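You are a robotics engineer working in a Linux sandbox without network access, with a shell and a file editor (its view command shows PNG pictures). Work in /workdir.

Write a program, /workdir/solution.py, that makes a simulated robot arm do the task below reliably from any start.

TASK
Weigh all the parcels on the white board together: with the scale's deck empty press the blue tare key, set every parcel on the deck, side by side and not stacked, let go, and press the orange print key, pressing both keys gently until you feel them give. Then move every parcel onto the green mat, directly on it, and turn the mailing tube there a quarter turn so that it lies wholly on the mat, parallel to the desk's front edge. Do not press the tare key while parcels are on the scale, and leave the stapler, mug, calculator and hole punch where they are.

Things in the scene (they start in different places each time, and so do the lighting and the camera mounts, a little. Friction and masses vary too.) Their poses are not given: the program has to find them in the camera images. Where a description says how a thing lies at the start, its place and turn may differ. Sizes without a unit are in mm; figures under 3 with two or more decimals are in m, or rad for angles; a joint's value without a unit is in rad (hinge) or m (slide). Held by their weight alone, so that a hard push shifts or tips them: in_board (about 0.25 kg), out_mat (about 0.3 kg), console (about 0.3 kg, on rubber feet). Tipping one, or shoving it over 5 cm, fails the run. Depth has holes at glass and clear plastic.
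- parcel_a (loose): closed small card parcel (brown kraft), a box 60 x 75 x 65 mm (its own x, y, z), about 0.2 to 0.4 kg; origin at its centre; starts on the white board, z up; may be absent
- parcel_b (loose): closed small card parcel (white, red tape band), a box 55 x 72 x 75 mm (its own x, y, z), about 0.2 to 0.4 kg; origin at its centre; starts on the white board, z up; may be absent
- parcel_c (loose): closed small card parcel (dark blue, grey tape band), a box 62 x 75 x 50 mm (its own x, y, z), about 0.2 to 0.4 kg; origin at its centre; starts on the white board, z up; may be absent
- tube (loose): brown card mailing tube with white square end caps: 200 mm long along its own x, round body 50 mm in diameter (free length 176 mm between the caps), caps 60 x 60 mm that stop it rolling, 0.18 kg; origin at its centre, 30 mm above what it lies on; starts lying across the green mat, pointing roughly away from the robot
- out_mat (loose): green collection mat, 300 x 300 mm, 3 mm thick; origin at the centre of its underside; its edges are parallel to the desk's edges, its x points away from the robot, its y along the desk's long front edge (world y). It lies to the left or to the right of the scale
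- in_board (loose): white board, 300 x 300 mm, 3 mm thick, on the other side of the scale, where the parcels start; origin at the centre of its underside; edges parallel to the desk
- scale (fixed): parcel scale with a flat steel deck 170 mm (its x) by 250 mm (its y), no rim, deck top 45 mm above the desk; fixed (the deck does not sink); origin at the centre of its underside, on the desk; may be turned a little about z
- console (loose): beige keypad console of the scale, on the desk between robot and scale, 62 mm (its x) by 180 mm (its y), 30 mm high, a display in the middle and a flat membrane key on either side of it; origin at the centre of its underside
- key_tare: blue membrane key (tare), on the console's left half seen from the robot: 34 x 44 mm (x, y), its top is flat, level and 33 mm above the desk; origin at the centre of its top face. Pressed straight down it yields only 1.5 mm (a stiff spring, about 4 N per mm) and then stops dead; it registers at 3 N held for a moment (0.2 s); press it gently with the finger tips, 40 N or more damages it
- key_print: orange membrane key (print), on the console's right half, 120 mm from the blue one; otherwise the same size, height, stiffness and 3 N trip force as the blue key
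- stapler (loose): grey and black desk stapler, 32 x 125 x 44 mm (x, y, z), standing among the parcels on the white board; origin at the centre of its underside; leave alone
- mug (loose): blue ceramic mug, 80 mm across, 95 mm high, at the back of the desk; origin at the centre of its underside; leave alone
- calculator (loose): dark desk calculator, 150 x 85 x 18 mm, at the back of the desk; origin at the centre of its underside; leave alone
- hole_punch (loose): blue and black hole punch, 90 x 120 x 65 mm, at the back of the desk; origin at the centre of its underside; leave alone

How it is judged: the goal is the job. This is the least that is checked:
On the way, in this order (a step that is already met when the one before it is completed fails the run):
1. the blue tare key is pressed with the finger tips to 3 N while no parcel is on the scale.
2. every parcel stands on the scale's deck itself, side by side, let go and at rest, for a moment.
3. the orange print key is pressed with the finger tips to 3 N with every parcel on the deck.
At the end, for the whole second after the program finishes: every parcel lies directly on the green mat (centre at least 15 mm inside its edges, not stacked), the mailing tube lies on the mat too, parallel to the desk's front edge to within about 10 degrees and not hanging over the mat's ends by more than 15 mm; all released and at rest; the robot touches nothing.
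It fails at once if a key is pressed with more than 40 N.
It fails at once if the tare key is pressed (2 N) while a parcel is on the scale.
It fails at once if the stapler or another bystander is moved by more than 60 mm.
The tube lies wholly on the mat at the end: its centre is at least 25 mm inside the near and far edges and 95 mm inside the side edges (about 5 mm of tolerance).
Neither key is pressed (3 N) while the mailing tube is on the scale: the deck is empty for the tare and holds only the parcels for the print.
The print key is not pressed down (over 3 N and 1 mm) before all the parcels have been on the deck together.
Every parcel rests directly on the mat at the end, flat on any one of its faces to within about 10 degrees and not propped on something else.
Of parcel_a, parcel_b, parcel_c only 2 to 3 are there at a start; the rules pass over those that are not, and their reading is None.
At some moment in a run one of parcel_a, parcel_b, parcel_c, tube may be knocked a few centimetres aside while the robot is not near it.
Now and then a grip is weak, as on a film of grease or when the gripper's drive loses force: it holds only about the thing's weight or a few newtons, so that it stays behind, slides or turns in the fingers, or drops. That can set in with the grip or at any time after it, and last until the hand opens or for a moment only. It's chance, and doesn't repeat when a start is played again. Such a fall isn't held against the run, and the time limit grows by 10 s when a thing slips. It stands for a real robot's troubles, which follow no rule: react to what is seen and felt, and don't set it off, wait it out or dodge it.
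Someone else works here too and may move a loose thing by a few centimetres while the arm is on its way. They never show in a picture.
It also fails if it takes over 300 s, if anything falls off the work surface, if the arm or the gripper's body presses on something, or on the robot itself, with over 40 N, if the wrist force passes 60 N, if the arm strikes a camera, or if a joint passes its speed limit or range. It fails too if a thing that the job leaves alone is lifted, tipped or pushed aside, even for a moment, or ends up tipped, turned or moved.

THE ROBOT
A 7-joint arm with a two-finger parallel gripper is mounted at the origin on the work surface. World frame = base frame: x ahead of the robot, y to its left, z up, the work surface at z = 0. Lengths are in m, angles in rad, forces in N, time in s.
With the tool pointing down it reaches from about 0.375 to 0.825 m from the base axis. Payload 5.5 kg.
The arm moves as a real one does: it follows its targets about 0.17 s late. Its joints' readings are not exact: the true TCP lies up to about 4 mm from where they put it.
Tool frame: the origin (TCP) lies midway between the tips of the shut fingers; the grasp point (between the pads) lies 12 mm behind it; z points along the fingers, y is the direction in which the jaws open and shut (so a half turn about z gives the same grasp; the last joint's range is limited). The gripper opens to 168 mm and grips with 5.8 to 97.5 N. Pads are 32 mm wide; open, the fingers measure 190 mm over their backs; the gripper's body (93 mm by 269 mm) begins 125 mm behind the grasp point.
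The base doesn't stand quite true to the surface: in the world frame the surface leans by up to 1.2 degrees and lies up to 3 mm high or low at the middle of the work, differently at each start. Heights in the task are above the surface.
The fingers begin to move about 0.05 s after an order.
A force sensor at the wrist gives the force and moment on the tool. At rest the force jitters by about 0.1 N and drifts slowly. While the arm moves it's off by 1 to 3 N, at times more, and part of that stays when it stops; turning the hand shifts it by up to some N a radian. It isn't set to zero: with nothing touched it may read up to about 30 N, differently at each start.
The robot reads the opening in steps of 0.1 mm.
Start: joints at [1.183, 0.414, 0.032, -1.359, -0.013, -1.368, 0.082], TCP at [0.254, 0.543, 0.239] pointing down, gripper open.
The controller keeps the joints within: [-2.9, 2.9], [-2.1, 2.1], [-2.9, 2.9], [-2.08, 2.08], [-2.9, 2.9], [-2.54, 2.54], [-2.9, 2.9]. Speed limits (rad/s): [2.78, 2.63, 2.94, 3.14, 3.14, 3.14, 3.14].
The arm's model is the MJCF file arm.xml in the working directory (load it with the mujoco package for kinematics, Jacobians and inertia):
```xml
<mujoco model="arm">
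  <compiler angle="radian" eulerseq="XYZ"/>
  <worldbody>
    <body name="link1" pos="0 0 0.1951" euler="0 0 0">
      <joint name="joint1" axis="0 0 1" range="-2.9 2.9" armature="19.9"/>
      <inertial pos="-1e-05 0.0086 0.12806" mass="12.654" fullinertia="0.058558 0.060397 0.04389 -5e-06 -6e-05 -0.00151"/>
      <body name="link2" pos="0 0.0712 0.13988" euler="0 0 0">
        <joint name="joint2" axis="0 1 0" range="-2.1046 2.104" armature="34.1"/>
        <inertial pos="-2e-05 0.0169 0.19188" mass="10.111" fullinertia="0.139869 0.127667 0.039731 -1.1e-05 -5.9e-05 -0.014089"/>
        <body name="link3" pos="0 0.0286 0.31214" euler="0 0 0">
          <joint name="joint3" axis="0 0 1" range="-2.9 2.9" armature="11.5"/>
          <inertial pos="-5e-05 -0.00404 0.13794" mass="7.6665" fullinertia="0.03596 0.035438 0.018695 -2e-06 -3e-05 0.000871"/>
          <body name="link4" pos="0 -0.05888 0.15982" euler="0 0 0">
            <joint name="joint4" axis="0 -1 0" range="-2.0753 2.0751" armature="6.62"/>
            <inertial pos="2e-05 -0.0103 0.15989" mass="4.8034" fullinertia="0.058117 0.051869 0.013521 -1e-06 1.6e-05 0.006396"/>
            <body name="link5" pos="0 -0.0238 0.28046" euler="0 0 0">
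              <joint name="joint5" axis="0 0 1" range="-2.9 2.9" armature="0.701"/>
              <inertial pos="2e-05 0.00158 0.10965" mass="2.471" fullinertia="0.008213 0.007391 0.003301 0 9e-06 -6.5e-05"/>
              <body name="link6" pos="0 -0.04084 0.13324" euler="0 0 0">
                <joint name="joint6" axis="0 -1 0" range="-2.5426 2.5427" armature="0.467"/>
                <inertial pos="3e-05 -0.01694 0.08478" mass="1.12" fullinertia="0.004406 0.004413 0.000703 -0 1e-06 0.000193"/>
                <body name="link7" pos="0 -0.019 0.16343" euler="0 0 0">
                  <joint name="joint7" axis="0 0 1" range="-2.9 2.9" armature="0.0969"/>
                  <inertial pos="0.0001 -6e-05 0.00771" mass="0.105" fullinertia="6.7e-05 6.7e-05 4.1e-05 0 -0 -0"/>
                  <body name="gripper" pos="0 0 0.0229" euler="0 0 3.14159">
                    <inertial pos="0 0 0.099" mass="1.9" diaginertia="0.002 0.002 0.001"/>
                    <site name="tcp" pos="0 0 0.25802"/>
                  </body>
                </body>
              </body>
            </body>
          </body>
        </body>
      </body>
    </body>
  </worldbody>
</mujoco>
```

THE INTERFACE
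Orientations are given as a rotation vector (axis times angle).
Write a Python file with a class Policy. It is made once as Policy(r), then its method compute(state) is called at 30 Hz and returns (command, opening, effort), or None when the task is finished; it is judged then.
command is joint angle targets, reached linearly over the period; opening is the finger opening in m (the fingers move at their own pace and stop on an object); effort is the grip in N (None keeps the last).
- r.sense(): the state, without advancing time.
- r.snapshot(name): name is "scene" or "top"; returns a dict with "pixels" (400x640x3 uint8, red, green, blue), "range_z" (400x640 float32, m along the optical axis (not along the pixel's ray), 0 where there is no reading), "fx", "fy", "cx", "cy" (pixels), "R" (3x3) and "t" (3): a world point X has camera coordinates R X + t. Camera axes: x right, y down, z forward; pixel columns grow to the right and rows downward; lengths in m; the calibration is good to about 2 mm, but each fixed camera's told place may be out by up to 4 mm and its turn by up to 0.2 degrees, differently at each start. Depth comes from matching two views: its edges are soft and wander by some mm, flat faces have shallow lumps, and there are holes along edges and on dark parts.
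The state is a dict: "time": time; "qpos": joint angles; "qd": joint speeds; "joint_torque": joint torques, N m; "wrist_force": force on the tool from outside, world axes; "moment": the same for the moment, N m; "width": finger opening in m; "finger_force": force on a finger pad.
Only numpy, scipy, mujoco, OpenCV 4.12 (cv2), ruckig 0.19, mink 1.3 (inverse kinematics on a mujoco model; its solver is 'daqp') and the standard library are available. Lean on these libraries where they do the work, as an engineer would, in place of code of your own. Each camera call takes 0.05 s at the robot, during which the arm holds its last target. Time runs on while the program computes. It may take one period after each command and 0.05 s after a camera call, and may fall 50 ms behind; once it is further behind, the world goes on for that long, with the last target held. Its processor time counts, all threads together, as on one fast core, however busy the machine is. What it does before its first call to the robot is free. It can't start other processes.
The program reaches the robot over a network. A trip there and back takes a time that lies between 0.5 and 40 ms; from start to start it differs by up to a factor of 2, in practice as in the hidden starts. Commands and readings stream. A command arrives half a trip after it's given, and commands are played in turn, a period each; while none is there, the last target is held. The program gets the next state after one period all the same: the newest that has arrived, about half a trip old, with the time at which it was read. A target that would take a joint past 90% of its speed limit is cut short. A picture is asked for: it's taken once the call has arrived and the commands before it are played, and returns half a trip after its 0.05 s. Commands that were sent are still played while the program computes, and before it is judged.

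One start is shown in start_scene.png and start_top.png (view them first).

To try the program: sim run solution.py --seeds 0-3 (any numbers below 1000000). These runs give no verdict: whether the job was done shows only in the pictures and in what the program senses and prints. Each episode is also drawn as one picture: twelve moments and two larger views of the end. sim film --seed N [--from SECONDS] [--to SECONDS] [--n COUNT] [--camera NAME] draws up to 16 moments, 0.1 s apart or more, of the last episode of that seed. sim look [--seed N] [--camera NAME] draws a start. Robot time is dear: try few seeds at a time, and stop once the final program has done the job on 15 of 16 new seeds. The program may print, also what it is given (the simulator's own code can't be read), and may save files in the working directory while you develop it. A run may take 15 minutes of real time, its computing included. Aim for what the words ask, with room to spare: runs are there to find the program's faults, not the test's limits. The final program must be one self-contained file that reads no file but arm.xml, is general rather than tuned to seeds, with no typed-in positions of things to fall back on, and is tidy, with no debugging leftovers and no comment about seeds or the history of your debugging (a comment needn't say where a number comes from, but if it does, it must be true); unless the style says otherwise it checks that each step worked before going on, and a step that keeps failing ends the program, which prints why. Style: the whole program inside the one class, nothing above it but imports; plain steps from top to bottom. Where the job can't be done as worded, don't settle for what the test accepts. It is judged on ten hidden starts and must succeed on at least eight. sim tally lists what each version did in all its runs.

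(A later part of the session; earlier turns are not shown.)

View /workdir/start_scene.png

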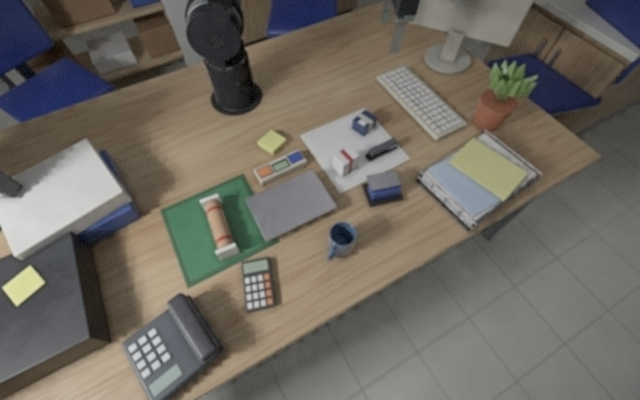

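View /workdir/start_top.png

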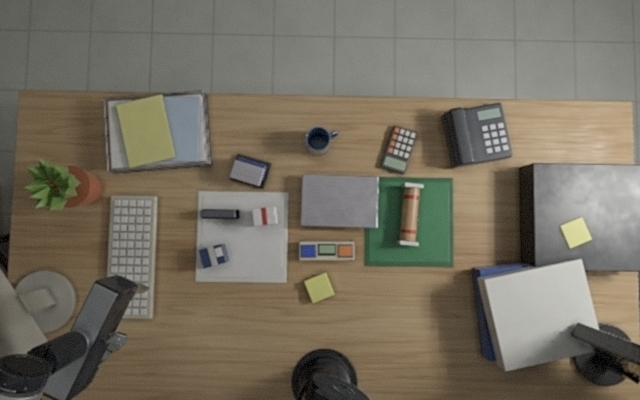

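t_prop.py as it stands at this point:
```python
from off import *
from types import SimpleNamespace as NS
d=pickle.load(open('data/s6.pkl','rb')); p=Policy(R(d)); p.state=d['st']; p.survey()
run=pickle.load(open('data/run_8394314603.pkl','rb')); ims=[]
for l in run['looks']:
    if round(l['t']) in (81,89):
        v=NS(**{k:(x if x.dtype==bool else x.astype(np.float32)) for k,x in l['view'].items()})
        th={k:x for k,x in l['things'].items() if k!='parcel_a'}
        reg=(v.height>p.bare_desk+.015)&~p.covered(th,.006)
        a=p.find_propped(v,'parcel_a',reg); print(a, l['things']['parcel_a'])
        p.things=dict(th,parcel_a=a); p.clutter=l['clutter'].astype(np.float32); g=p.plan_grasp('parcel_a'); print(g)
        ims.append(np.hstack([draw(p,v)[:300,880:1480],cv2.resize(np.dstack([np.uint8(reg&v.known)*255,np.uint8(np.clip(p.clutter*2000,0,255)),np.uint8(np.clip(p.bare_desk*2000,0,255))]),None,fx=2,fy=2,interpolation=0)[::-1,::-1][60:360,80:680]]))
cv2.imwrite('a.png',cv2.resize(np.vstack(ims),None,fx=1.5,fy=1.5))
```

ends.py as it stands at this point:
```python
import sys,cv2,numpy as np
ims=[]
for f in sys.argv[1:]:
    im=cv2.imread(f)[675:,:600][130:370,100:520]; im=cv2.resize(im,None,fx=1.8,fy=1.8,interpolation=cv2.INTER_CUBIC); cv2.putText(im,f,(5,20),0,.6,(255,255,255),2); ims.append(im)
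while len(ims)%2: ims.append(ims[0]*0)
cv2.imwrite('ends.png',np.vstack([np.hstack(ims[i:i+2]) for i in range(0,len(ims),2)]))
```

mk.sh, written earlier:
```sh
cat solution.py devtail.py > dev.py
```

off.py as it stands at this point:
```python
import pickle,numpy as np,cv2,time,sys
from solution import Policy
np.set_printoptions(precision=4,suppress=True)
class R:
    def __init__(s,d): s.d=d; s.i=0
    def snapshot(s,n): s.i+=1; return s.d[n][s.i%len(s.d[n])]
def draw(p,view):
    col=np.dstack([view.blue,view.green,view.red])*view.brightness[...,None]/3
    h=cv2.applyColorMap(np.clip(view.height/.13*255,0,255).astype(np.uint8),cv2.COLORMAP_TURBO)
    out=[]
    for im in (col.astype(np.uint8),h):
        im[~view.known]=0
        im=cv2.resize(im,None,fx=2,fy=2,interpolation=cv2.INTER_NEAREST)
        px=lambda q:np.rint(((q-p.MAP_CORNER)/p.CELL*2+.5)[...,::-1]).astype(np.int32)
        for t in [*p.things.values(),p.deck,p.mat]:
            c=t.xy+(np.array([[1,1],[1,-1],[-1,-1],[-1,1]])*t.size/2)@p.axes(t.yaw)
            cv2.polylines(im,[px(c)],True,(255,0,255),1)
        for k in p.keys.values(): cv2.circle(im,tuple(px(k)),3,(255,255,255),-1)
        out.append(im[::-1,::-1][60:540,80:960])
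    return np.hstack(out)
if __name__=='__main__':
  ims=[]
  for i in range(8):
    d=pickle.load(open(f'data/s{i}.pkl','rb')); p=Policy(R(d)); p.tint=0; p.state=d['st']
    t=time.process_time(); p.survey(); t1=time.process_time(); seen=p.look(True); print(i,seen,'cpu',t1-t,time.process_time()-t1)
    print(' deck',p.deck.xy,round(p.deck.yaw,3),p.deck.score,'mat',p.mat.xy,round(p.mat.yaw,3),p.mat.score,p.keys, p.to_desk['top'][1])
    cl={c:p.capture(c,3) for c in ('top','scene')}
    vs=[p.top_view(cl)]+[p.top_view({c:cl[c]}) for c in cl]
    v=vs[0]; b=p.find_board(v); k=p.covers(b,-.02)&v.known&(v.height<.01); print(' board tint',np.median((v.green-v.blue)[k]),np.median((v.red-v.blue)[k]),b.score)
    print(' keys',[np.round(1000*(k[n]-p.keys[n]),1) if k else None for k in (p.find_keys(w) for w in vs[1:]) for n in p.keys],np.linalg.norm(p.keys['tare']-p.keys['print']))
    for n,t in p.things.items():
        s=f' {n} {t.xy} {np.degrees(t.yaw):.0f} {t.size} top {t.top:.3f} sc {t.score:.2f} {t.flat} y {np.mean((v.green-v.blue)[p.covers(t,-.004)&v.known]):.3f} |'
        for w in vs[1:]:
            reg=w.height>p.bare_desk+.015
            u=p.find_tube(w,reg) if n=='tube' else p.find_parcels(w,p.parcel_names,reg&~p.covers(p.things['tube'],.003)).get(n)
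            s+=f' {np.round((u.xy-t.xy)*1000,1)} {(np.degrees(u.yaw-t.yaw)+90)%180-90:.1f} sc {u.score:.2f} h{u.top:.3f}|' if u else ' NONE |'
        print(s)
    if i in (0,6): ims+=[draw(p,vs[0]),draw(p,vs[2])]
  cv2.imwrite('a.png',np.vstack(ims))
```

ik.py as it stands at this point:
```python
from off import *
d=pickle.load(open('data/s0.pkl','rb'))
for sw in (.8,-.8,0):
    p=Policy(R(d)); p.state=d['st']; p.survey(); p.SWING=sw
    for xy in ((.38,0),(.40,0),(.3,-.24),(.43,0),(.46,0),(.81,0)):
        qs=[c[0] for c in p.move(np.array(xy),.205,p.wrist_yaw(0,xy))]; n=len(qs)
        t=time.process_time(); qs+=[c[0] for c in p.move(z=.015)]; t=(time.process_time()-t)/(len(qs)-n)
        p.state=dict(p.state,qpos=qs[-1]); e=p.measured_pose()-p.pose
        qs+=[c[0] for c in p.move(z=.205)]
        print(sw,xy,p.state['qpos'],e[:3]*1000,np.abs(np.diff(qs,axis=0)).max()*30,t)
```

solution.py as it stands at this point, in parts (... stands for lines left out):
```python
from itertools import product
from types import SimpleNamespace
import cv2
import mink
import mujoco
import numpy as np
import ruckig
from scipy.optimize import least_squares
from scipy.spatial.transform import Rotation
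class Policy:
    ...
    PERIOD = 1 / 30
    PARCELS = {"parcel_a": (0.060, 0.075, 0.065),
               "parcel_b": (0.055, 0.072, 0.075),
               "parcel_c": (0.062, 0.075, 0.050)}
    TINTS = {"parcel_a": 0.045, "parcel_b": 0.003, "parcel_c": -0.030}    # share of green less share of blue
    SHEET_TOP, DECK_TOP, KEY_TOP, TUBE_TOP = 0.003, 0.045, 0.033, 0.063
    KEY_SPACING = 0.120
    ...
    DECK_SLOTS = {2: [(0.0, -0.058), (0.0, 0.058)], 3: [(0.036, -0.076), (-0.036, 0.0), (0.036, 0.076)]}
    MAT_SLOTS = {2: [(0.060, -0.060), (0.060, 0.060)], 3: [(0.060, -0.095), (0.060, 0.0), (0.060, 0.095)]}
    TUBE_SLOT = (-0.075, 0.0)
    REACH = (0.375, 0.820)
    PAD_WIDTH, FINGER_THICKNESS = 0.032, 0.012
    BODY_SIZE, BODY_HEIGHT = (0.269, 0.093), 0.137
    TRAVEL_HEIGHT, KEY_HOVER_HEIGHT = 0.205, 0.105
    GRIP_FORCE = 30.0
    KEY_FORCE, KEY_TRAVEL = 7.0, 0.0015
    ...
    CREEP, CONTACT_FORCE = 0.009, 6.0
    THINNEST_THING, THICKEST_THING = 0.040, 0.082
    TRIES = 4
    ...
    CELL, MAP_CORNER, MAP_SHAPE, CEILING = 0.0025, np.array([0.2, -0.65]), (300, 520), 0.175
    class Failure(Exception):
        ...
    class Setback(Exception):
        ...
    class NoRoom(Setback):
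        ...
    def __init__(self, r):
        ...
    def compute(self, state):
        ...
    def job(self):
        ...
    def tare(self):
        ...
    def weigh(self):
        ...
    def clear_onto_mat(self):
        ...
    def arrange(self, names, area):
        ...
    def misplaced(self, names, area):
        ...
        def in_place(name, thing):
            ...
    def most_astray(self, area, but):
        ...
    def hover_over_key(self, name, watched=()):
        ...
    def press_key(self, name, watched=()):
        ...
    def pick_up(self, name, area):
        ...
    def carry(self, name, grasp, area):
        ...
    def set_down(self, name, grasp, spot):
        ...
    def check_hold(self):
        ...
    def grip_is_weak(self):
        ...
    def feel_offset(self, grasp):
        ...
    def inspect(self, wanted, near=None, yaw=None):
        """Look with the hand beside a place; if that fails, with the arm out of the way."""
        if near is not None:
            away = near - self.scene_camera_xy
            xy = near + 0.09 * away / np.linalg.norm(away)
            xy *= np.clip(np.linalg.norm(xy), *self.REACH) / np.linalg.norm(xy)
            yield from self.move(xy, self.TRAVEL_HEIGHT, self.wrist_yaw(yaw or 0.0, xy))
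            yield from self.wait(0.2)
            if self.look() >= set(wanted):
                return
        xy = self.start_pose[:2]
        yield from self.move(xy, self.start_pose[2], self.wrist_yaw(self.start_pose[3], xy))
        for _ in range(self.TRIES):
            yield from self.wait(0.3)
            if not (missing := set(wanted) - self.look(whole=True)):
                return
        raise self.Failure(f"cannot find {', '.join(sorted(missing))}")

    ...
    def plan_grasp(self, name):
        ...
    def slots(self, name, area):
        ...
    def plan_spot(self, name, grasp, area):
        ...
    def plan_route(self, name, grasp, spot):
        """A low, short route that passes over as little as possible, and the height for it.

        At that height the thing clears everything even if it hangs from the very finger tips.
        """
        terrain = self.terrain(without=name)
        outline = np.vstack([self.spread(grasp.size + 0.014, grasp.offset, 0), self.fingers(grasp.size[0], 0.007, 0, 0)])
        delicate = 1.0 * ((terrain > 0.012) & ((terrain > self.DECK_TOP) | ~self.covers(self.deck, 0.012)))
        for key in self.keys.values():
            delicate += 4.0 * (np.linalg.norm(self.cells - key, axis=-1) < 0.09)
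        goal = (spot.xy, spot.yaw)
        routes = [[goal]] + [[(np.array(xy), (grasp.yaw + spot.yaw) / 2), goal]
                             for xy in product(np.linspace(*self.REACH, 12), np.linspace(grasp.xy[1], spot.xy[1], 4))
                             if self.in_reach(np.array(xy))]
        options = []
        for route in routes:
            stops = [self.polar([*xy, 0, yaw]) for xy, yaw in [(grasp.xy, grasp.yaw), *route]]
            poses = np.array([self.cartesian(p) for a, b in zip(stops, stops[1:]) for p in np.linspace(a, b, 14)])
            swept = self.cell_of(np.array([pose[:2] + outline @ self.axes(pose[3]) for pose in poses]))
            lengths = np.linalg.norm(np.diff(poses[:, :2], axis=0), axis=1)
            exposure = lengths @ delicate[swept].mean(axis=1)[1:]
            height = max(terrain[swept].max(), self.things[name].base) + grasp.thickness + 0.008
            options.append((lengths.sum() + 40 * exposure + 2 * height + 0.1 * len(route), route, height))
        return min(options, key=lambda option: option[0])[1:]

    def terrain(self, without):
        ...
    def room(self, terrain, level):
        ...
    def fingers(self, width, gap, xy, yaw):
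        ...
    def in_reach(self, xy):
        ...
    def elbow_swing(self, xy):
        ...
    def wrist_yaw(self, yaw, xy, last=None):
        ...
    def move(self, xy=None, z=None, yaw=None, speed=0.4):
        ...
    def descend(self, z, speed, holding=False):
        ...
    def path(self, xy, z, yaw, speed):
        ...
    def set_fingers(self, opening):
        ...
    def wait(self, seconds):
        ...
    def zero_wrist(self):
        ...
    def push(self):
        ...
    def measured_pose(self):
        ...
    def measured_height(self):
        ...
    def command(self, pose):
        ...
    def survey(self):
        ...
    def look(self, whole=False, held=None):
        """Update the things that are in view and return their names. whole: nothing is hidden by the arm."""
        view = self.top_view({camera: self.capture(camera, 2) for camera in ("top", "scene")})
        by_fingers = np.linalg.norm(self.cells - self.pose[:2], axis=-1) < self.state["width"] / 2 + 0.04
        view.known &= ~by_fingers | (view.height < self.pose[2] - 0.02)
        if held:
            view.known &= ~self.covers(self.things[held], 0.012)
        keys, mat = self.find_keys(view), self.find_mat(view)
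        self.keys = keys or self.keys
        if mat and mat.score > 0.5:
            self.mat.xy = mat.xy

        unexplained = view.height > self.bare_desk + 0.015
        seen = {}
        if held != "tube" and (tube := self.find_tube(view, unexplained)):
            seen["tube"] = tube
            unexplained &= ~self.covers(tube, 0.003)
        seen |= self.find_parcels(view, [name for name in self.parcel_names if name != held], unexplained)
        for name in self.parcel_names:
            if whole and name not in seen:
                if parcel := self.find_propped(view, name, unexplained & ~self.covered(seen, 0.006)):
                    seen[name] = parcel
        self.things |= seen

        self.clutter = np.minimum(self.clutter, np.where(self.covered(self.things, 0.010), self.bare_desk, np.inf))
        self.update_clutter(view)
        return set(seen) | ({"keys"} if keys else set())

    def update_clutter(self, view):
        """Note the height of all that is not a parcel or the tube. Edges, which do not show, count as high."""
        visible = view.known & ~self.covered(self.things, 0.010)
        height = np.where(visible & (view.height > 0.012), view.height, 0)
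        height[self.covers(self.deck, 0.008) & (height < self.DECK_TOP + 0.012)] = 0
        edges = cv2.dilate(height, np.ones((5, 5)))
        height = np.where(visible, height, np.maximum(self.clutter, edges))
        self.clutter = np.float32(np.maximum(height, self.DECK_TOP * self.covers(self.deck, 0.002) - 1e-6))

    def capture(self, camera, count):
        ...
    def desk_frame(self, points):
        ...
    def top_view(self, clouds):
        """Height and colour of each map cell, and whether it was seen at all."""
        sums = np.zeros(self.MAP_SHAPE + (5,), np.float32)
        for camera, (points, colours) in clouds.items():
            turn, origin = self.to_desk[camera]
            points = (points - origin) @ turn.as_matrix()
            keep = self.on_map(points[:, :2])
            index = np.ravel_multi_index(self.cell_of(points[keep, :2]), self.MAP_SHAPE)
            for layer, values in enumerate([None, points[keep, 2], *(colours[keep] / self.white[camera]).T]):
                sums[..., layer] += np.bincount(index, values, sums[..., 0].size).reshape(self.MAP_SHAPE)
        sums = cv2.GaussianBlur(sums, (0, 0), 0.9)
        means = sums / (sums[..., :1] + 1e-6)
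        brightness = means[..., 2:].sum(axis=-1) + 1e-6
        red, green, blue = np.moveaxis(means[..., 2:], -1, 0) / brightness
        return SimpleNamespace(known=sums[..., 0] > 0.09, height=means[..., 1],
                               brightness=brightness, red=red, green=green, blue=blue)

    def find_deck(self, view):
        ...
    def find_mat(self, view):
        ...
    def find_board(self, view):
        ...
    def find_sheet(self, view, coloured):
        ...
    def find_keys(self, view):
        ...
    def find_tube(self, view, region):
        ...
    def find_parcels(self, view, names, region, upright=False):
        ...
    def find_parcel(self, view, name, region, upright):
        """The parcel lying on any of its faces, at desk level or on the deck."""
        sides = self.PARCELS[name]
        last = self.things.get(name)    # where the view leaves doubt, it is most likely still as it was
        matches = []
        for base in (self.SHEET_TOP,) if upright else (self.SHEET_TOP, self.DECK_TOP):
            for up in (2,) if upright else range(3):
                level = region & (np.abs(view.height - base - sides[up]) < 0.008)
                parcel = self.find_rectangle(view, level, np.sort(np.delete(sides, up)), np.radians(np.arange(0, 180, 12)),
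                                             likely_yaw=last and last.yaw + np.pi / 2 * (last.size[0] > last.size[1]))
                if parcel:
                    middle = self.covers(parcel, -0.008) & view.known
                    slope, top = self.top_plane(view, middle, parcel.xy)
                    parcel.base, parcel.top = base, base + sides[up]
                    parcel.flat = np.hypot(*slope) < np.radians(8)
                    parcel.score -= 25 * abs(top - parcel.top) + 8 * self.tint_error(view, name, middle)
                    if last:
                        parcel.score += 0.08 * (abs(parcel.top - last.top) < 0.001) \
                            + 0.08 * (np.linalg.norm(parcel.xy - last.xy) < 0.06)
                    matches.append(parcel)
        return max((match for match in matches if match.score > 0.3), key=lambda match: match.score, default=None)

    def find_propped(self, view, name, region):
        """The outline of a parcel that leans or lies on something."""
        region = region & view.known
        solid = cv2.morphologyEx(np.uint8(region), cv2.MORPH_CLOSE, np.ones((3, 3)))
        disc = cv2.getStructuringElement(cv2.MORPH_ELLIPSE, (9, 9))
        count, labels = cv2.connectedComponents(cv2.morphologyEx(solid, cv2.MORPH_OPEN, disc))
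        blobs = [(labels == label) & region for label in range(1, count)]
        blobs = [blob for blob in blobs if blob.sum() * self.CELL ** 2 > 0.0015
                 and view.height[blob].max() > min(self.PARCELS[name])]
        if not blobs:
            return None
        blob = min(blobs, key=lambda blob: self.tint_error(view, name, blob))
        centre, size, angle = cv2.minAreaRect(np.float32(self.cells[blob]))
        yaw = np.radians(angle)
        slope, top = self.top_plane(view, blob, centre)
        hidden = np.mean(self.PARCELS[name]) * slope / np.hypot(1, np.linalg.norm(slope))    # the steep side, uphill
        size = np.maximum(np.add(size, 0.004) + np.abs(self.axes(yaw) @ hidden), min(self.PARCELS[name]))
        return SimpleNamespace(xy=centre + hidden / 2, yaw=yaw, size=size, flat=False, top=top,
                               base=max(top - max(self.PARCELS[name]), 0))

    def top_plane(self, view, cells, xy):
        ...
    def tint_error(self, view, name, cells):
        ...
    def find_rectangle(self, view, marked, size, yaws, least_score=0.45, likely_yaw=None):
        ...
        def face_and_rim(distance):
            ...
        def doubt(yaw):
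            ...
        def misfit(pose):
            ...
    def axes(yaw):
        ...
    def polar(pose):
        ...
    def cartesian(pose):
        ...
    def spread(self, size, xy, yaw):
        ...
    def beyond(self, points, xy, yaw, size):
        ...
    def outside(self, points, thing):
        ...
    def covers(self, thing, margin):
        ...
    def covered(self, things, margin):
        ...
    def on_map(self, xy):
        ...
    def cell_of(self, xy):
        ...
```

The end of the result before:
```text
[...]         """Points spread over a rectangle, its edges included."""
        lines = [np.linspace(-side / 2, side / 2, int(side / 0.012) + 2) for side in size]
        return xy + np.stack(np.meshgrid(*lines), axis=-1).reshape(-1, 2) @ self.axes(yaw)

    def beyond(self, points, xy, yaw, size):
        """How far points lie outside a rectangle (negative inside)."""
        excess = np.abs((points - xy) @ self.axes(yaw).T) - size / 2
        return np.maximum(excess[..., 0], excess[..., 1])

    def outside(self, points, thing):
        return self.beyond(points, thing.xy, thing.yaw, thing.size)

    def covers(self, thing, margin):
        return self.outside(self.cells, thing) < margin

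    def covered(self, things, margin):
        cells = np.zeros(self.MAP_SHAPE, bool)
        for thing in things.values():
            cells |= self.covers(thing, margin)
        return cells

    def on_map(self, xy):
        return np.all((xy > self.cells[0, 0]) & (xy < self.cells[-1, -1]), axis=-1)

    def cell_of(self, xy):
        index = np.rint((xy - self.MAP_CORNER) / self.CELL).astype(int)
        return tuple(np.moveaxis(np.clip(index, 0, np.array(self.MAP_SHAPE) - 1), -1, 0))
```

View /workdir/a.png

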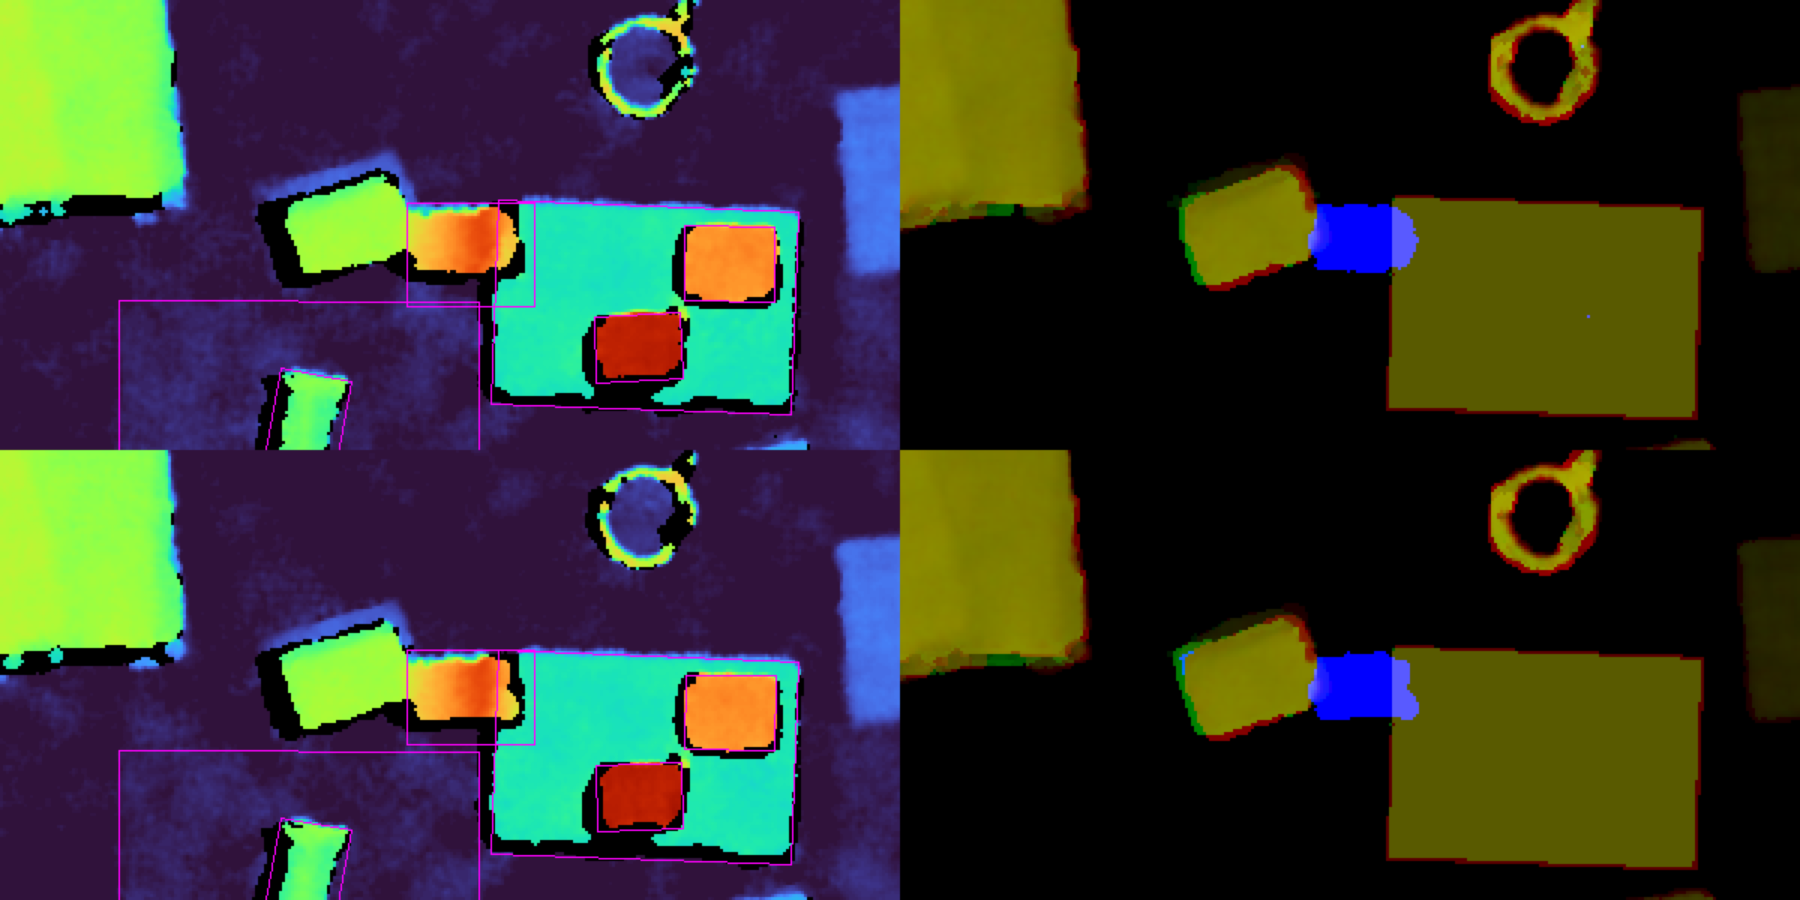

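```bash
cd /workdir; python - <<'E'
s=open('solution.py').read()
def rep(a,b):
    global s
    assert a in s,a
    s=s.replace(a,b)
rep("slope, top = self.top_plane(view, blob, centre)","slope, top = self.top_plane(view, cv2.erode(np.uint8(blobs_mask), np.ones((5, 5))) > 0, centre)") if 0 else None
rep('''        blobs = [(labels == label) & region for label in range(1, count)]
        blobs = [blob for blob in blobs if blob.sum() * self.CELL ** 2 > 0.0015
                 and view.height[blob].max() > min(self.PARCELS[name])]
''','''        blobs = [labels == label for label in range(1, count)]
        blobs = [blob for blob in blobs if blob.sum() * self.CELL ** 2 > 0.0015
                 and view.height[blob & region].max() > min(self.PARCELS[name])]
''')
rep("self.tint_error(view, name, blob))","self.tint_error(view, name, blob & region))")
rep("self.top_plane(view, blob, centre)","self.top_plane(view, region & (cv2.erode(np.uint8(blob), disc) > 0), centre)")
rep("self.DECK_TOP * self.covers(self.deck, 0.002) - 1e-6))","self.DECK_TOP * self.covers(self.deck, 0.002)))")
rep('''        delicate = 1.0 * ((terrain > 0.012) & ((terrain > self.DECK_TOP) | ~self.covers(self.deck, 0.012)))
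''','''        delicate = 1.0 * (terrain > 0.012 + self.DECK_TOP * self.covers(self.deck, 0.012))
''')
rep("if mat and mat.score > 0.5:","if mat and (whole or mat.score > 0.5):")
rep('''        brightness = means[..., 2:].sum(axis=-1) + 1e-6
        red, green, blue = np.moveaxis(means[..., 2:], -1, 0) / brightness
        return SimpleNamespace(known=sums[..., 0] > 0.09, height=means[..., 1],
                               brightness=brightness, red=red, green=green, blue=blue)
''','''        red, green, blue = np.moveaxis(means[..., 2:], -1, 0) / (means[..., 2:].sum(axis=-1) + 1e-6)
        return SimpleNamespace(known=sums[..., 0] > 0.09, height=means[..., 1], red=red, green=green, blue=blue)
''')
rep('"""Height and colour of each map cell, and whether it was seen at all."""','"""For each map cell: whether it was seen, its height, and the shares of red, green and blue in it."""')
rep('''        matches = []
        for base''','''        likely_yaw = last and last.yaw + np.pi / 2 * (last.size[0] > last.size[1])
        yaws, matches = np.radians(np.arange(0, 180, 12)), []
        for base''')
i=s.index("                parcel = self.find_rectangle(view, level, np.sort"); j=s.index("                if parcel:",i)
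s=s[:i]+"                parcel = self.find_rectangle(view, level, np.sort(np.delete(sides, up)), yaws, likely_yaw=likely_yaw)\n"+s[j:]
open('solution.py','w').write(s)
E
sed -i 's/\*view.brightness\[...,None\]\/3/*400/' off.py; python t_prop.py; awk 'length>120{print FILENAME": "FNR}' solution.py
cat > injtail.py <<'E'

_Dev = Policy
class Policy(_Dev):
    def __init__(self,r):
        super().__init__(r); self.k=0; self.mode=None
    def job(self):
        self.survey(); self.mode=int(self.things['parcel_c'].xy[0]>.427)
        print('mode',self.mode)
        yield from self.tare(); yield from self.weigh(); yield from self.inspect(self.things)
    def plan_grasp(self,name):
        self.k+=1; t=self.things[name]
        if self.mode==0:
            e={1:(0.028,0),3:(0,0.028),4:(0,-0.03)}.get(self.k)
            if e: t.xy=t.xy+np.array(e)@self.axes(t.yaw); print('  INJECT error',name,e)
        return super().plan_grasp(name)
    def feel_offset(self,g):
        o=g.offset.copy(); super().feel_offset(g); print('  offset',o.round(3),g.offset.round(3))
    def slots(self,name,area):
        if self.mode==1 and self.k<=2: return area.xy+np.array([[0,-.05 if self.k==1 else .045]])
        return super().slots(name,area)
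E
sh mk.sh; cat dev.py injtail.py > inj.py; time sim run inj.py --seeds 0,4
```

```text
namespace(xy=array([0.6751, 0.1533]), yaw=np.float64(1.5707963267948966), size=array([0.1123, 0.06  ]), flat=False, top=np.float64(0.09770363854136169), base=np.float64(0.02270363854136169)) namespace(xy=array([0.6614, 0.1553]), yaw=np.float64(1.5707963267948966), size=array([0.1085, 0.0862]), flat=False, top=np.float64(0.09033208351510214), base=np.float64(0.015332083515102138))
namespace(merit=np.float64(-0.0052), xy=array([0.6751, 0.1533]), z=np.float64(0.06570363854136169), yaw=np.float64(0.0), size=array([0.06  , 0.1123]), opening=np.float64(0.108), thickness=np.float64(0.075), offset=array([0., 0.]))
namespace(xy=array([0.6811, 0.1524]), yaw=np.float64(1.5707963267948966), size=array([0.1142, 0.0663]), flat=False, top=np.float64(0.09872918139886325), base=np.float64(0.02372918139886325)) namespace(xy=array([0.6658, 0.1557]), yaw=np.float64(1.5707963267948966), size=array([0.1025, 0.0774]), flat=False, top=np.float64(0.09105486941057521), base=np.float64(0.016054869410575212))
namespace(merit=np.float64(-0.007719298165293532), xy=array([0.6811, 0.1524]), z=np.float64(0.06672918139886325), yaw=np.float64(0.0), size=array([0.0663, 0.1142]), opening=np.float64(0.11429824541323383), thickness=np.float64(0.075), offset=array([0., 0.]))
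solution.py: 369
seed 0: ran (127.57 s, 8.19 s of it while the program computed)
  peaks (forces smoothed over 0.04 s; joint_speed as a share of its limit): {'wrist_N': 21.43, 'joint_speed': 0.61}; upsets: ['parcel_a knocked at 52.8 s']
  printed:
    mode 1
    13.4 s, tare key: 9.1 N, gave 1.3 mm, 2 mm from its centre
      offset [0. 0.] [0. 0.]
      offset [0. 0.] [0. 0.]
      look 55.6 missing [] parcel_a:d=[-74.  10.] -1deg top=0.068 flat=True sc=0.86
    55.6 s, parcel_a: there is no room to set it down
      offset [0. 0.] [0. 0.]
    87.8 s, parcel_a: it slipped from the fingers
      look 90.8 missing [] parcel_a:d=[-3. 11.] -0deg top=0.068 flat=True sc=0.88
      offset [0. 0.] [0. 0.]
    122.2 s, print key: 9.5 N, gave 1.3 mm, 1 mm from its centre
      look 125.5 whole missing []
    data/run_8400592858.pkl
seed 4: ran (106.61 s, 7.23 s of it while the program computed)
  peaks (forces smoothed over 0.04 s; joint_speed as a share of its limit): {'wrist_N': 25.62, 'joint_speed': 0.43}
  printed:
    mode 0
    13.9 s, tare key: 9.8 N, gave 1.3 mm, 1 mm from its centre
      INJECT error parcel_a (0.028, 0)
    20.9 s, parcel_a: the fingers met something on the way down
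      look 23.3 missing [] parcel_a:d=[-27.   6.] 0deg top=0.068 flat=True sc=0.99
      offset [0. 0.] [0. 0.]
      INJECT error parcel_b (0, 0.028)
      offset [0. 0.] [ 0.    -0.035]
      INJECT error parcel_c (0, -0.03)
      offset [0. 0.] [0.   0.02]
    101.3 s, print key: 9.9 N, gave 1.3 mm, 0 mm from its centre
      look 104.6 whole missing []
    data/run_8394624120.pkl
seed 0 drawn, picture: /workdir/pics/film_23_0.png
seed 4 drawn, picture: /workdir/pics/film_23_4.png
2 run

real	3m38.945s
user	0m0.058s
sys	0m0.005s
```

```bash
cd /workdir; python ends.py pics/film_23_*.png; sed -n 288,545p solution.py
```

View /workdir/ends.png

```text
        if near is not None:
            away = near - self.scene_camera_xy
            xy = near + 0.09 * away / np.linalg.norm(away)
            xy *= np.clip(np.linalg.norm(xy), *self.REACH) / np.linalg.norm(xy)
            yield from self.move(xy, self.TRAVEL_HEIGHT, self.wrist_yaw(yaw or 0.0, xy))
            yield from self.wait(0.2)
            if self.look() >= set(wanted):
                return
        xy = self.start_pose[:2]
        yield from self.move(xy, self.start_pose[2], self.wrist_yaw(self.start_pose[3], xy))
        for _ in range(self.TRIES):
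            yield from self.wait(0.3)
            if not (missing := set(wanted) - self.look(whole=True)):
                return
        raise self.Failure(f"cannot find {', '.join(sorted(missing))}")

    # ----------------------------------------------------------------- planning

    def plan_grasp(self, name):
        """The grasp that leaves most room on both sides of each finger."""
        thing, terrain = self.things[name], self.terrain(without=name)
        thickness = thing.top - thing.base
        deep = thing.top - (0.042 if name == "tube" else 0.032)
        options = []
        for z in (deep,) if name == "tube" else (deep, thing.top - 0.018):
            room, body_room = self.room(terrain, z - 0.008), self.room(terrain, z + self.BODY_HEIGHT - 0.012)
            for across in (0,) if name == "tube" else (0, 1):
                size, yaw = np.roll(thing.size, across), thing.yaw + across * np.pi / 2
                for shift, gap in product((0, -0.008, 0.008, -0.016, 0.016), (0.024, 0.018, 0.012, 0.007)):
                    xy = thing.xy + shift * self.axes(yaw)[1]
                    free = min(gap, room[self.cell_of(self.fingers(size[0], gap, xy, yaw))].min(),
                               body_room[self.cell_of(self.spread(self.BODY_SIZE, xy, yaw))].min())
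                    merit = min(free, 0.014) + 0.2 * free - 0.4 * abs(shift) - 0.4 * size[0] - 0.008 * (z != deep)
                    if free > 0.002 and self.in_reach(xy):
                        options.append(SimpleNamespace(merit=merit, xy=xy, z=z, yaw=yaw, size=size,
                                                       opening=size[0] + 2 * gap, thickness=thickness))
        if not options:
            raise self.Setback("there is no room for the fingers, or it is out of reach")
        grasp = max(options, key=lambda option: option.merit)
        grasp.yaw = self.wrist_yaw(grasp.yaw, grasp.xy)
        grasp.offset = self.axes(grasp.yaw) @ (thing.xy - grasp.xy)
        return grasp

    def slots(self, name, area):
        layout = (self.DECK_SLOTS if area is self.deck else self.MAT_SLOTS)[len(self.parcel_names)]
        return area.xy + np.array([self.TUBE_SLOT] if name == "tube" else layout) @ self.axes(area.yaw)

    def plan_spot(self, name, grasp, area):
        """The place nearest to the furthest free slot where the thing and the fingers have room."""
        others = [thing for other, thing in self.things.items() if other != name]
        slot = max(self.slots(name, area),
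                   key=lambda xy: (min(0.03, *(self.outside(xy, thing) for thing in others)), abs(xy[1] - grasp.xy[1])))
        room = self.room(self.terrain(without=name), area.top + 0.008)
        steps = 0.004 * np.arange(-60, 61)
        candidates = slot + np.array(list(product(steps, steps))) @ self.axes(area.yaw)

        options = []
        for turn in (0,) if name == "tube" else (0, np.pi / 2):
            yaw = self.wrist_yaw(area.yaw + turn, slot, grasp.yaw)
            offset = grasp.offset @ self.axes(yaw)
            slack = (area.size - np.roll(grasp.size, int(turn > 0))) / 2 - 0.008
            centres = candidates[np.all(np.abs((candidates - area.xy) @ self.axes(area.yaw).T) < slack, axis=1)]
            centres = centres[self.in_reach(centres - offset)]
            if len(centres):
                outline = np.vstack([self.spread(grasp.size, 0, yaw), self.fingers(grasp.size[0], 0.012, -offset, yaw)])
                free = room[self.cell_of(centres[:, None] + outline)].min(axis=1)
                merit = 20 * np.minimum(free, 0.010) - np.linalg.norm(centres - slot, axis=1) - 0.04 * turn
                best = merit.argmax()
                if free[best] > 0.002:
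                    options.append(SimpleNamespace(merit=merit[best], centre=centres[best],
                                                   xy=centres[best] - offset, yaw=yaw, level=area.top))
        if not options:
            raise self.NoRoom("there is no room to set it down")
        return max(options, key=lambda option: option.merit)

    def plan_route(self, name, grasp, spot):
        """A low, short route that passes over as little as possible, and the height for it.

        At that height the thing clears everything even if it hangs from the very finger tips.
        """
        terrain = self.terrain(without=name)
        outline = np.vstack([self.spread(grasp.size + 0.014, grasp.offset, 0), self.fingers(grasp.size[0], 0.007, 0, 0)])
        delicate = 1.0 * (terrain > 0.012 + self.DECK_TOP * self.covers(self.deck, 0.012))
        for key in self.keys.values():
            delicate += 4.0 * (np.linalg.norm(self.cells - key, axis=-1) < 0.09)
        goal = (spot.xy, spot.yaw)
        routes = [[goal]] + [[(np.array(xy), (grasp.yaw + spot.yaw) / 2), goal]
                             for xy in product(np.linspace(*self.REACH, 12), np.linspace(grasp.xy[1], spot.xy[1], 4))
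                             if self.in_reach(np.array(xy))]
        options = []
        for route in routes:
            stops = [self.polar([*xy, 0, yaw]) for xy, yaw in [(grasp.xy, grasp.yaw), *route]]
            poses = np.array([self.cartesian(p) for a, b in zip(stops, stops[1:]) for p in np.linspace(a, b, 14)])
            swept = self.cell_of(np.array([pose[:2] + outline @ self.axes(pose[3]) for pose in poses]))
            lengths = np.linalg.norm(np.diff(poses[:, :2], axis=0), axis=1)
            exposure = lengths @ delicate[swept].mean(axis=1)[1:]
            height = max(terrain[swept].max(), self.things[name].base) + grasp.thickness + 0.008
            options.append((lengths.sum() + 40 * exposure + 2 * height + 0.1 * len(route), route, height))
        return min(options, key=lambda option: option[0])[1:]

    def terrain(self, without):
        """The height of everything on the desk but one thing."""
        height = self.clutter.copy()
        for name, thing in self.things.items():
            if name != without:
                height = np.maximum(height, thing.top * self.covers(thing, 0.001))
        return height

    def room(self, terrain, level):
        """Each cell's distance to the nearest cell that is higher than the level."""
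        return self.CELL * cv2.distanceTransform(np.uint8(terrain <= level), cv2.DIST_L2, 5)

    def fingers(self, width, gap, xy, yaw):
        """Points on what the fingers sweep as they open by a gap from a thing of this width."""
        sweep = gap + self.FINGER_THICKNESS
        out = self.axes(yaw)[0] * (width + sweep) / 2
        return np.vstack([self.spread((sweep, self.PAD_WIDTH), xy + side * out, yaw) for side in (-1, 1)])

    def in_reach(self, xy):
        radius = np.linalg.norm(xy, axis=-1)
        return (radius >= self.REACH[0]) & (radius <= self.REACH[1])

    def elbow_swing(self, xy):
        """Close to the base the elbow would fold past its limit, unless joint 3 swings it aside."""
        return np.interp(np.hypot(*xy), [self.REACH[0], 0.50], [-0.75, 0.0])

    def wrist_yaw(self, yaw, xy, last=None):
        """Of the half turns of yaw that the last joint allows at xy, the nearest to the last yaw."""
        neutral = np.arctan2(xy[1], xy[0]) - np.pi / 2 + 0.6 * self.elbow_swing(xy)
        allowed = [y for y in yaw + np.pi * np.arange(-4, 5) if abs(y - neutral) < 2.6]
        return min(allowed, key=lambda y: abs(y - (self.pose[3] if last is None else last)))

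    # ------------------------------------------------------------------- moving

    def move(self, xy=None, z=None, yaw=None, speed=0.4):
        """Move the hand; what is not given stays as it is."""
        for pose in self.path(xy, z, yaw, speed):
            yield self.command(pose)

    def descend(self, z, speed, holding=False):
        """Go down to z or until the hand is pushed back; returns whether it was."""
        for pose in self.path(None, z, None, speed):
            yield self.command(pose)
            if holding:
                self.check_hold()
            if self.push() > self.CONTACT_FORCE:
                yield self.command([*pose[:2], self.measured_height(), pose[3]])
                return True
        return False

    def path(self, xy, z, yaw, speed):
        """Poses a period apart, straight in polar coordinates so as to swing round the base."""
        goal = [*(self.pose[:2] if xy is None else xy), self.pose[2] if z is None else z,
                self.pose[3] if yaw is None else yaw]
        order, motion = ruckig.InputParameter(4), ruckig.Trajectory(4)
        order.current_position, order.target_position = self.polar(self.pose), self.polar(goal)
        scale = np.array([1.0, 1.8, 1.0, 4.0])
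        order.max_velocity = speed * scale
        order.max_acceleration, order.max_jerk = 2.5 * max(speed, 0.15) * scale, 10 * max(speed, 0.15) * scale
        order.synchronization = ruckig.Synchronization.Phase
        ruckig.Ruckig(4).calculate(order, motion)
        for time in np.arange(self.PERIOD, motion.duration + self.PERIOD, self.PERIOD):
            yield self.cartesian(motion.at_time(min(time, motion.duration))[0])

    def set_fingers(self, opening):
        """Open or shut the fingers and wait until they have arrived or stopped."""
        self.opening, widths = opening, []
        while abs(self.state["width"] - opening) > 0.002 and (len(widths) < 10 or np.ptp(widths[-6:]) > 0.0003):
            yield self.command(self.pose)
            widths.append(self.state["width"])

    def wait(self, seconds):
        for _ in range(round(seconds / self.PERIOD)):
            yield self.command(self.pose)

    def zero_wrist(self):
        """Let the arm come to rest and take what the wrist reads then as zero."""
        yield from self.wait(0.3)
        states = []
        for _ in range(4):
            yield self.command(self.pose)
            states.append(self.state)
        self.force_zero = np.mean([state["wrist_force"][2] for state in states])
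        self.moment_zero = np.mean([state["moment"] for state in states], axis=0)

    def push(self):
        return self.state["wrist_force"][2] - self.force_zero

    def measured_pose(self):
        self.measured_arm.update(np.array(self.state["qpos"]))
        tcp = self.measured_arm.get_transform_frame_to_world("tcp", "site")
        jaws = tcp.rotation().as_matrix()[:, 1]
        return np.append((tcp.translation() - self.desk_origin) @ self.desk_turn, np.arctan2(jaws[1], jaws[0]))

    def measured_height(self):
        return self.measured_pose()[2]

    def command(self, pose):
        """The command that puts the hand at a pose."""
        self.pose = np.array(pose, float)
        cos, sin = np.cos(pose[3]), np.sin(pose[3])
        turn = self.desk_turn @ [[-sin, cos, 0], [cos, sin, 0], [0, 0, -1]]
        self.hand_task.set_target(mink.SE3.from_rotation_and_translation(
            mink.SO3.from_matrix(turn), self.desk_origin + self.desk_turn @ self.pose[:3]))
        self.elbow_task.set_target(np.array([0, 0, self.elbow_swing(pose[:2]), 0, 0, 0, 0]))
        for _ in range(3):
            speeds = mink.solve_ik(self.arm, [self.hand_task, self.elbow_task], self.PERIOD, "daqp",
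                                   damping=1e-6, limits=self.joint_limits)
            self.arm.integrate_inplace(speeds, self.PERIOD)
        return self.arm.q, self.opening, self.GRIP_FORCE

    # ------------------------------------------------------------------- seeing

    def survey(self):
        """From the start pose: level the cameras to the desk and find everything."""
        clouds = {camera: self.capture(camera, 5) for camera in ("top", "scene")}
        frames = {camera: self.desk_frame(points) for camera, (points, _) in clouds.items()}
        self.to_desk, self.white = dict(frames), dict.fromkeys(frames, 1.0)
        self.desk_turn = Rotation.concatenate([turn for turn, _ in frames.values()]).mean().as_matrix()
        self.desk_origin = np.mean([origin for _, origin in frames.values()], axis=0)

        # Make the two cameras agree on where the mat and the board are, and that the board is white.
        anchors = {}
        for camera, cloud in clouds.items():
            view = self.top_view({camera: cloud})
            mat, board = self.find_mat(view), self.find_board(view)
            if not (mat and board):
                raise self.Failure(f"the {camera} camera does not see the mat and the board")
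            anchors[camera] = (mat.xy + board.xy) / 2
            bare_board = self.covers(board, -0.02) & view.known & (view.height < 0.012)
            self.white[camera] = np.array([np.median(c[bare_board]) for c in (view.red, view.green, view.blue)])
        middle = np.mean(list(anchors.values()), axis=0)
        for camera, (turn, origin) in frames.items():
            self.to_desk[camera] = turn, origin + np.append(anchors[camera] - middle, 0)

        view = self.top_view(clouds)
        self.deck = self.find_deck(view)
        self.mat = self.find_mat(view)
        board = self.find_board(view)
        self.keys = self.find_keys(view)
        if not (self.mat and board and self.keys):
            raise self.Failure("the mat, the board or the keys are not to be seen")

        tube = self.find_tube(view, self.covers(self.mat, 0.05))
        parcels = self.find_parcels(view, self.PARCELS, self.covers(board, 0.04), upright=True)
        if not tube or len(parcels) < 2:
            raise self.Failure(f"expected the tube and 2 or 3 parcels, but saw only {list(parcels)}")
        self.things = {"tube": tube, **parcels}
        self.parcel_names = list(parcels)

        self.clutter = np.zeros(self.MAP_SHAPE, np.float32)
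        self.update_clutter(view)
        self.bare_desk = cv2.dilate(self.clutter, np.ones((3, 3)))

        self.arm.update(np.array(self.state["qpos"]))
        self.pose = self.start_pose = self.measured_pose()
        self.opening = self.state["width"]
```

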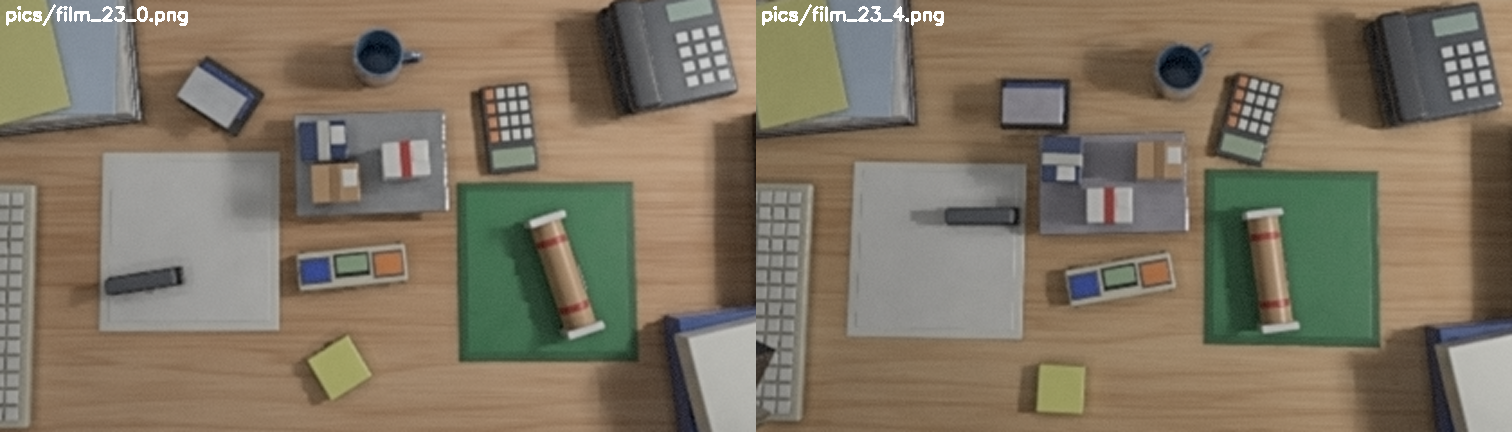

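```bash
cd /workdir; python - <<'E'
s=open('solution.py').read()
def rep(a,b):
    global s
    assert a in s,a
    s=s.replace(a,b)
rep('''        outline = np.vstack([self.spread(grasp.size + 0.014, grasp.offset, 0), self.fingers(grasp.size[0], 0.007, 0, 0)])
''','''        outline = np.vstack([self.spread(grasp.size + 0.014, grasp.offset, 0),
                             self.fingers(grasp.size[0], 0.007, 0, 0)])
''')
rep('''        steps = 0.004 * np.arange(-60, 61)
        candidates = slot + np.array(list(product(steps, steps))) @''','''        shifts = 0.004 * np.arange(-60, 61)
        candidates = slot + np.array(list(product(shifts, shifts))) @''')
rep('''        """Look with the hand beside a place; if that fails, with the arm out of the way."""''','''        """Find the wanted things with the hand beside a place or, failing that, with the arm out of the way."""''')
rep('''    def push(self):
''','''    def push(self):
        """The upward force on the hand since the wrist was last zeroed."""
''')
open('solution.py','w').write(s)
E
awk 'length>120{print FILENAME": "FNR}' solution.py; sed -i 's/for sw in (.8,-.8,0)/for sw in (0,)/; s/((.38,0),(.40,0),(.3,-.24),(.43,0),(.46,0),(.81,0))/((.375,0),(.3,-.226),(.3,.226),(.43,0),(.82,0),(.4,-.55))/' ik.py; python ik.py; md5sum solution.py; time sim run solution.py --seeds 100-107
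```

```text
0 (0.375, 0) [ 0.6816  0.5788 -0.75   -2.0158  0.5837 -0.7737 -1.9945] [-0. -0.  0.] 1.161558859171502 0.0003187694000000058
0 (0.3, -0.226) [ 0.0349  0.5907 -0.7464 -2.0091  0.5831 -0.7765  0.5064] [-0.  0.  0.] 1.2716705570712676 0.0003207684571428615
0 (0.3, 0.226) [ 1.3309  0.5612 -0.7464 -2.0236  0.5691 -0.7652  1.8071] [-0.  0.  0.] 0.8395236554901592 0.00032387634285714183
0 (0.43, 0) [ 0.418   0.4926 -0.42   -1.9634  0.3069 -0.7498  1.3854] [-0. -0.  0.] 1.1273730820933614 0.0003529038285714238
0 (0.82, 0) [ 0.0447  1.0876 -0.     -0.7112  0.0137 -1.3462  1.6124] [-0.  0.  0.] 1.9188888894758047 0.00032476548571428615
0 (0.4, -0.55) [-0.8827  0.7799 -0.     -1.3397  0.0062 -1.0347  0.6849] [0. 0. 0.] 0.8531994131485598 0.0003242349714285656
25729fcb2d4541fcddbcb8b3e1b68754  solution.py
seed 100: ran (175.5 s, 8.05 s of it while the program computed)
  peaks (forces smoothed over 0.04 s; joint_speed as a share of its limit): {'wrist_N': 24.46, 'joint_speed': 0.66}; upsets: ['tube knocked at 8.7 s']
  printed:
    13.9 s, tare key: 9.7 N, gave 1.4 mm, 0 mm from its centre
    89.4 s, print key: 9.9 N, gave 1.3 mm, 1 mm from its centre
    Done at 173.5 s
seed 101: ran (186.9 s, 9.6 s of it while the program computed)
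  peaks (forces smoothed over 0.04 s; joint_speed as a share of its limit): {'wrist_N': 28.85, 'joint_speed': 0.72}; upsets: ['parcel_a knocked at 34.5 s']
  printed:
    13.1 s, tare key: 9.5 N, gave 1.3 mm, 3 mm from its centre
    85.3 s, print key: 10.4 N, gave 1.3 mm, 2 mm from its centre
    96.9 s, tube: it slipped from the fingers
    Done at 184.8 s
seed 102: ran (183.11 s, 10.88 s of it while the program computed)
  peaks (forces smoothed over 0.04 s; joint_speed as a share of its limit): {'wrist_N': 27.11, 'joint_speed': 0.51}; upsets: ['console was moved 26 mm at 3.1 s', 'parcel_c knocked at 14.6 s']
  printed:
    16.0 s, tare key: 9.2 N, gave 1.3 mm, 1 mm from its centre
    91.5 s, print key: 9.7 N, gave 1.4 mm, 1 mm from its centre
    93.8 s, tube: there is no room for the fingers, or it is out of reach
    Done at 181.0 s
seed 103: ran (228.17 s, 13.21 s of it while the program computed)
  peaks (forces smoothed over 0.04 s; joint_speed as a share of its limit): {'wrist_N': 29.0, 'joint_speed': 0.61}; upsets: ['console was moved 18 mm at 2.8 s', 'parcel_c knocked at 36.6 s']
  printed:
    15.1 s, tare key: 10.1 N, gave 1.3 mm, 2 mm from its centre
    67.3 s, parcel_b: it slipped from the fingers
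    125.7 s, parcel_c: it did not touch down where expected
    140.3 s, print key: 10.3 N, gave 1.2 mm, 3 mm from its centre
    Done at 226.1 s
seed 104: ran (132.26 s, 6.4 s of it while the program computed)
  peaks (forces smoothed over 0.04 s; joint_speed as a share of its limit): {'wrist_N': 28.36, 'joint_speed': 0.59}; upsets: ['parcel_b knocked at 31.0 s']
  printed:
    13.5 s, tare key: 9.4 N, gave 1.2 mm, 1 mm from its centre
    65.6 s, print key: 9.3 N, gave 1.3 mm, 1 mm from its centre
    Done at 130.4 s
seed 105: ran (180.84 s, 9.84 s of it while the program computed)
  peaks (forces smoothed over 0.04 s; joint_speed as a share of its limit): {'wrist_N': 27.91, 'joint_speed': 0.69}; upsets: ['console was moved 29 mm at 3.6 s', 'parcel_b knocked at 31.1 s']
  printed:
    15.7 s, tare key: 8.6 N, gave 1.4 mm, 2 mm from its centre
    92.9 s, print key: 9.6 N, gave 1.3 mm, 1 mm from its centre
    Done at 178.8 s
seed 106: ran (153.85 s, 5.96 s of it while the program computed)
  peaks (forces smoothed over 0.04 s; joint_speed as a share of its limit): {'wrist_N': 28.6, 'joint_speed': 0.59}; upsets: ['parcel_a knocked at 54.2 s']
  printed:
    12.8 s, tare key: 9.2 N, gave 1.4 mm, 1 mm from its centre
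    87.0 s, print key: 9.9 N, gave 1.4 mm, 0 mm from its centre
    Done at 151.9 s
seed 107: ran (173.3 s, 8.28 s of it while the program computed)
  peaks (forces smoothed over 0.04 s; joint_speed as a share of its limit): {'wrist_N': 27.27, 'joint_speed': 0.75}; upsets: ['parcel_b knocked at 54.8 s']
  printed:
    12.9 s, tare key: 8.9 N, gave 1.3 mm, 4 mm from its centre
    86.1 s, print key: 10.3 N, gave 1.3 mm, 2 mm from its centre
    Done at 171.3 s
seed 100 drawn, picture: /workdir/pics/film_31_100.png
seed 101 drawn, picture: /workdir/pics/film_31_101.png
seed 102 drawn, picture: /workdir/pics/film_31_102.png
seed 103 drawn, picture: /workdir/pics/film_31_103.png
seed 104 drawn, picture: /workdir/pics/film_31_104.png
seed 105 drawn, picture: /workdir/pics/film_31_105.png
seed 106 drawn, picture: /workdir/pics/film_31_106.png
seed 107 drawn, picture: /workdir/pics/film_31_107.png
8 run

real	11m13.696s
user	0m0.054s
sys	0m0.017s
```

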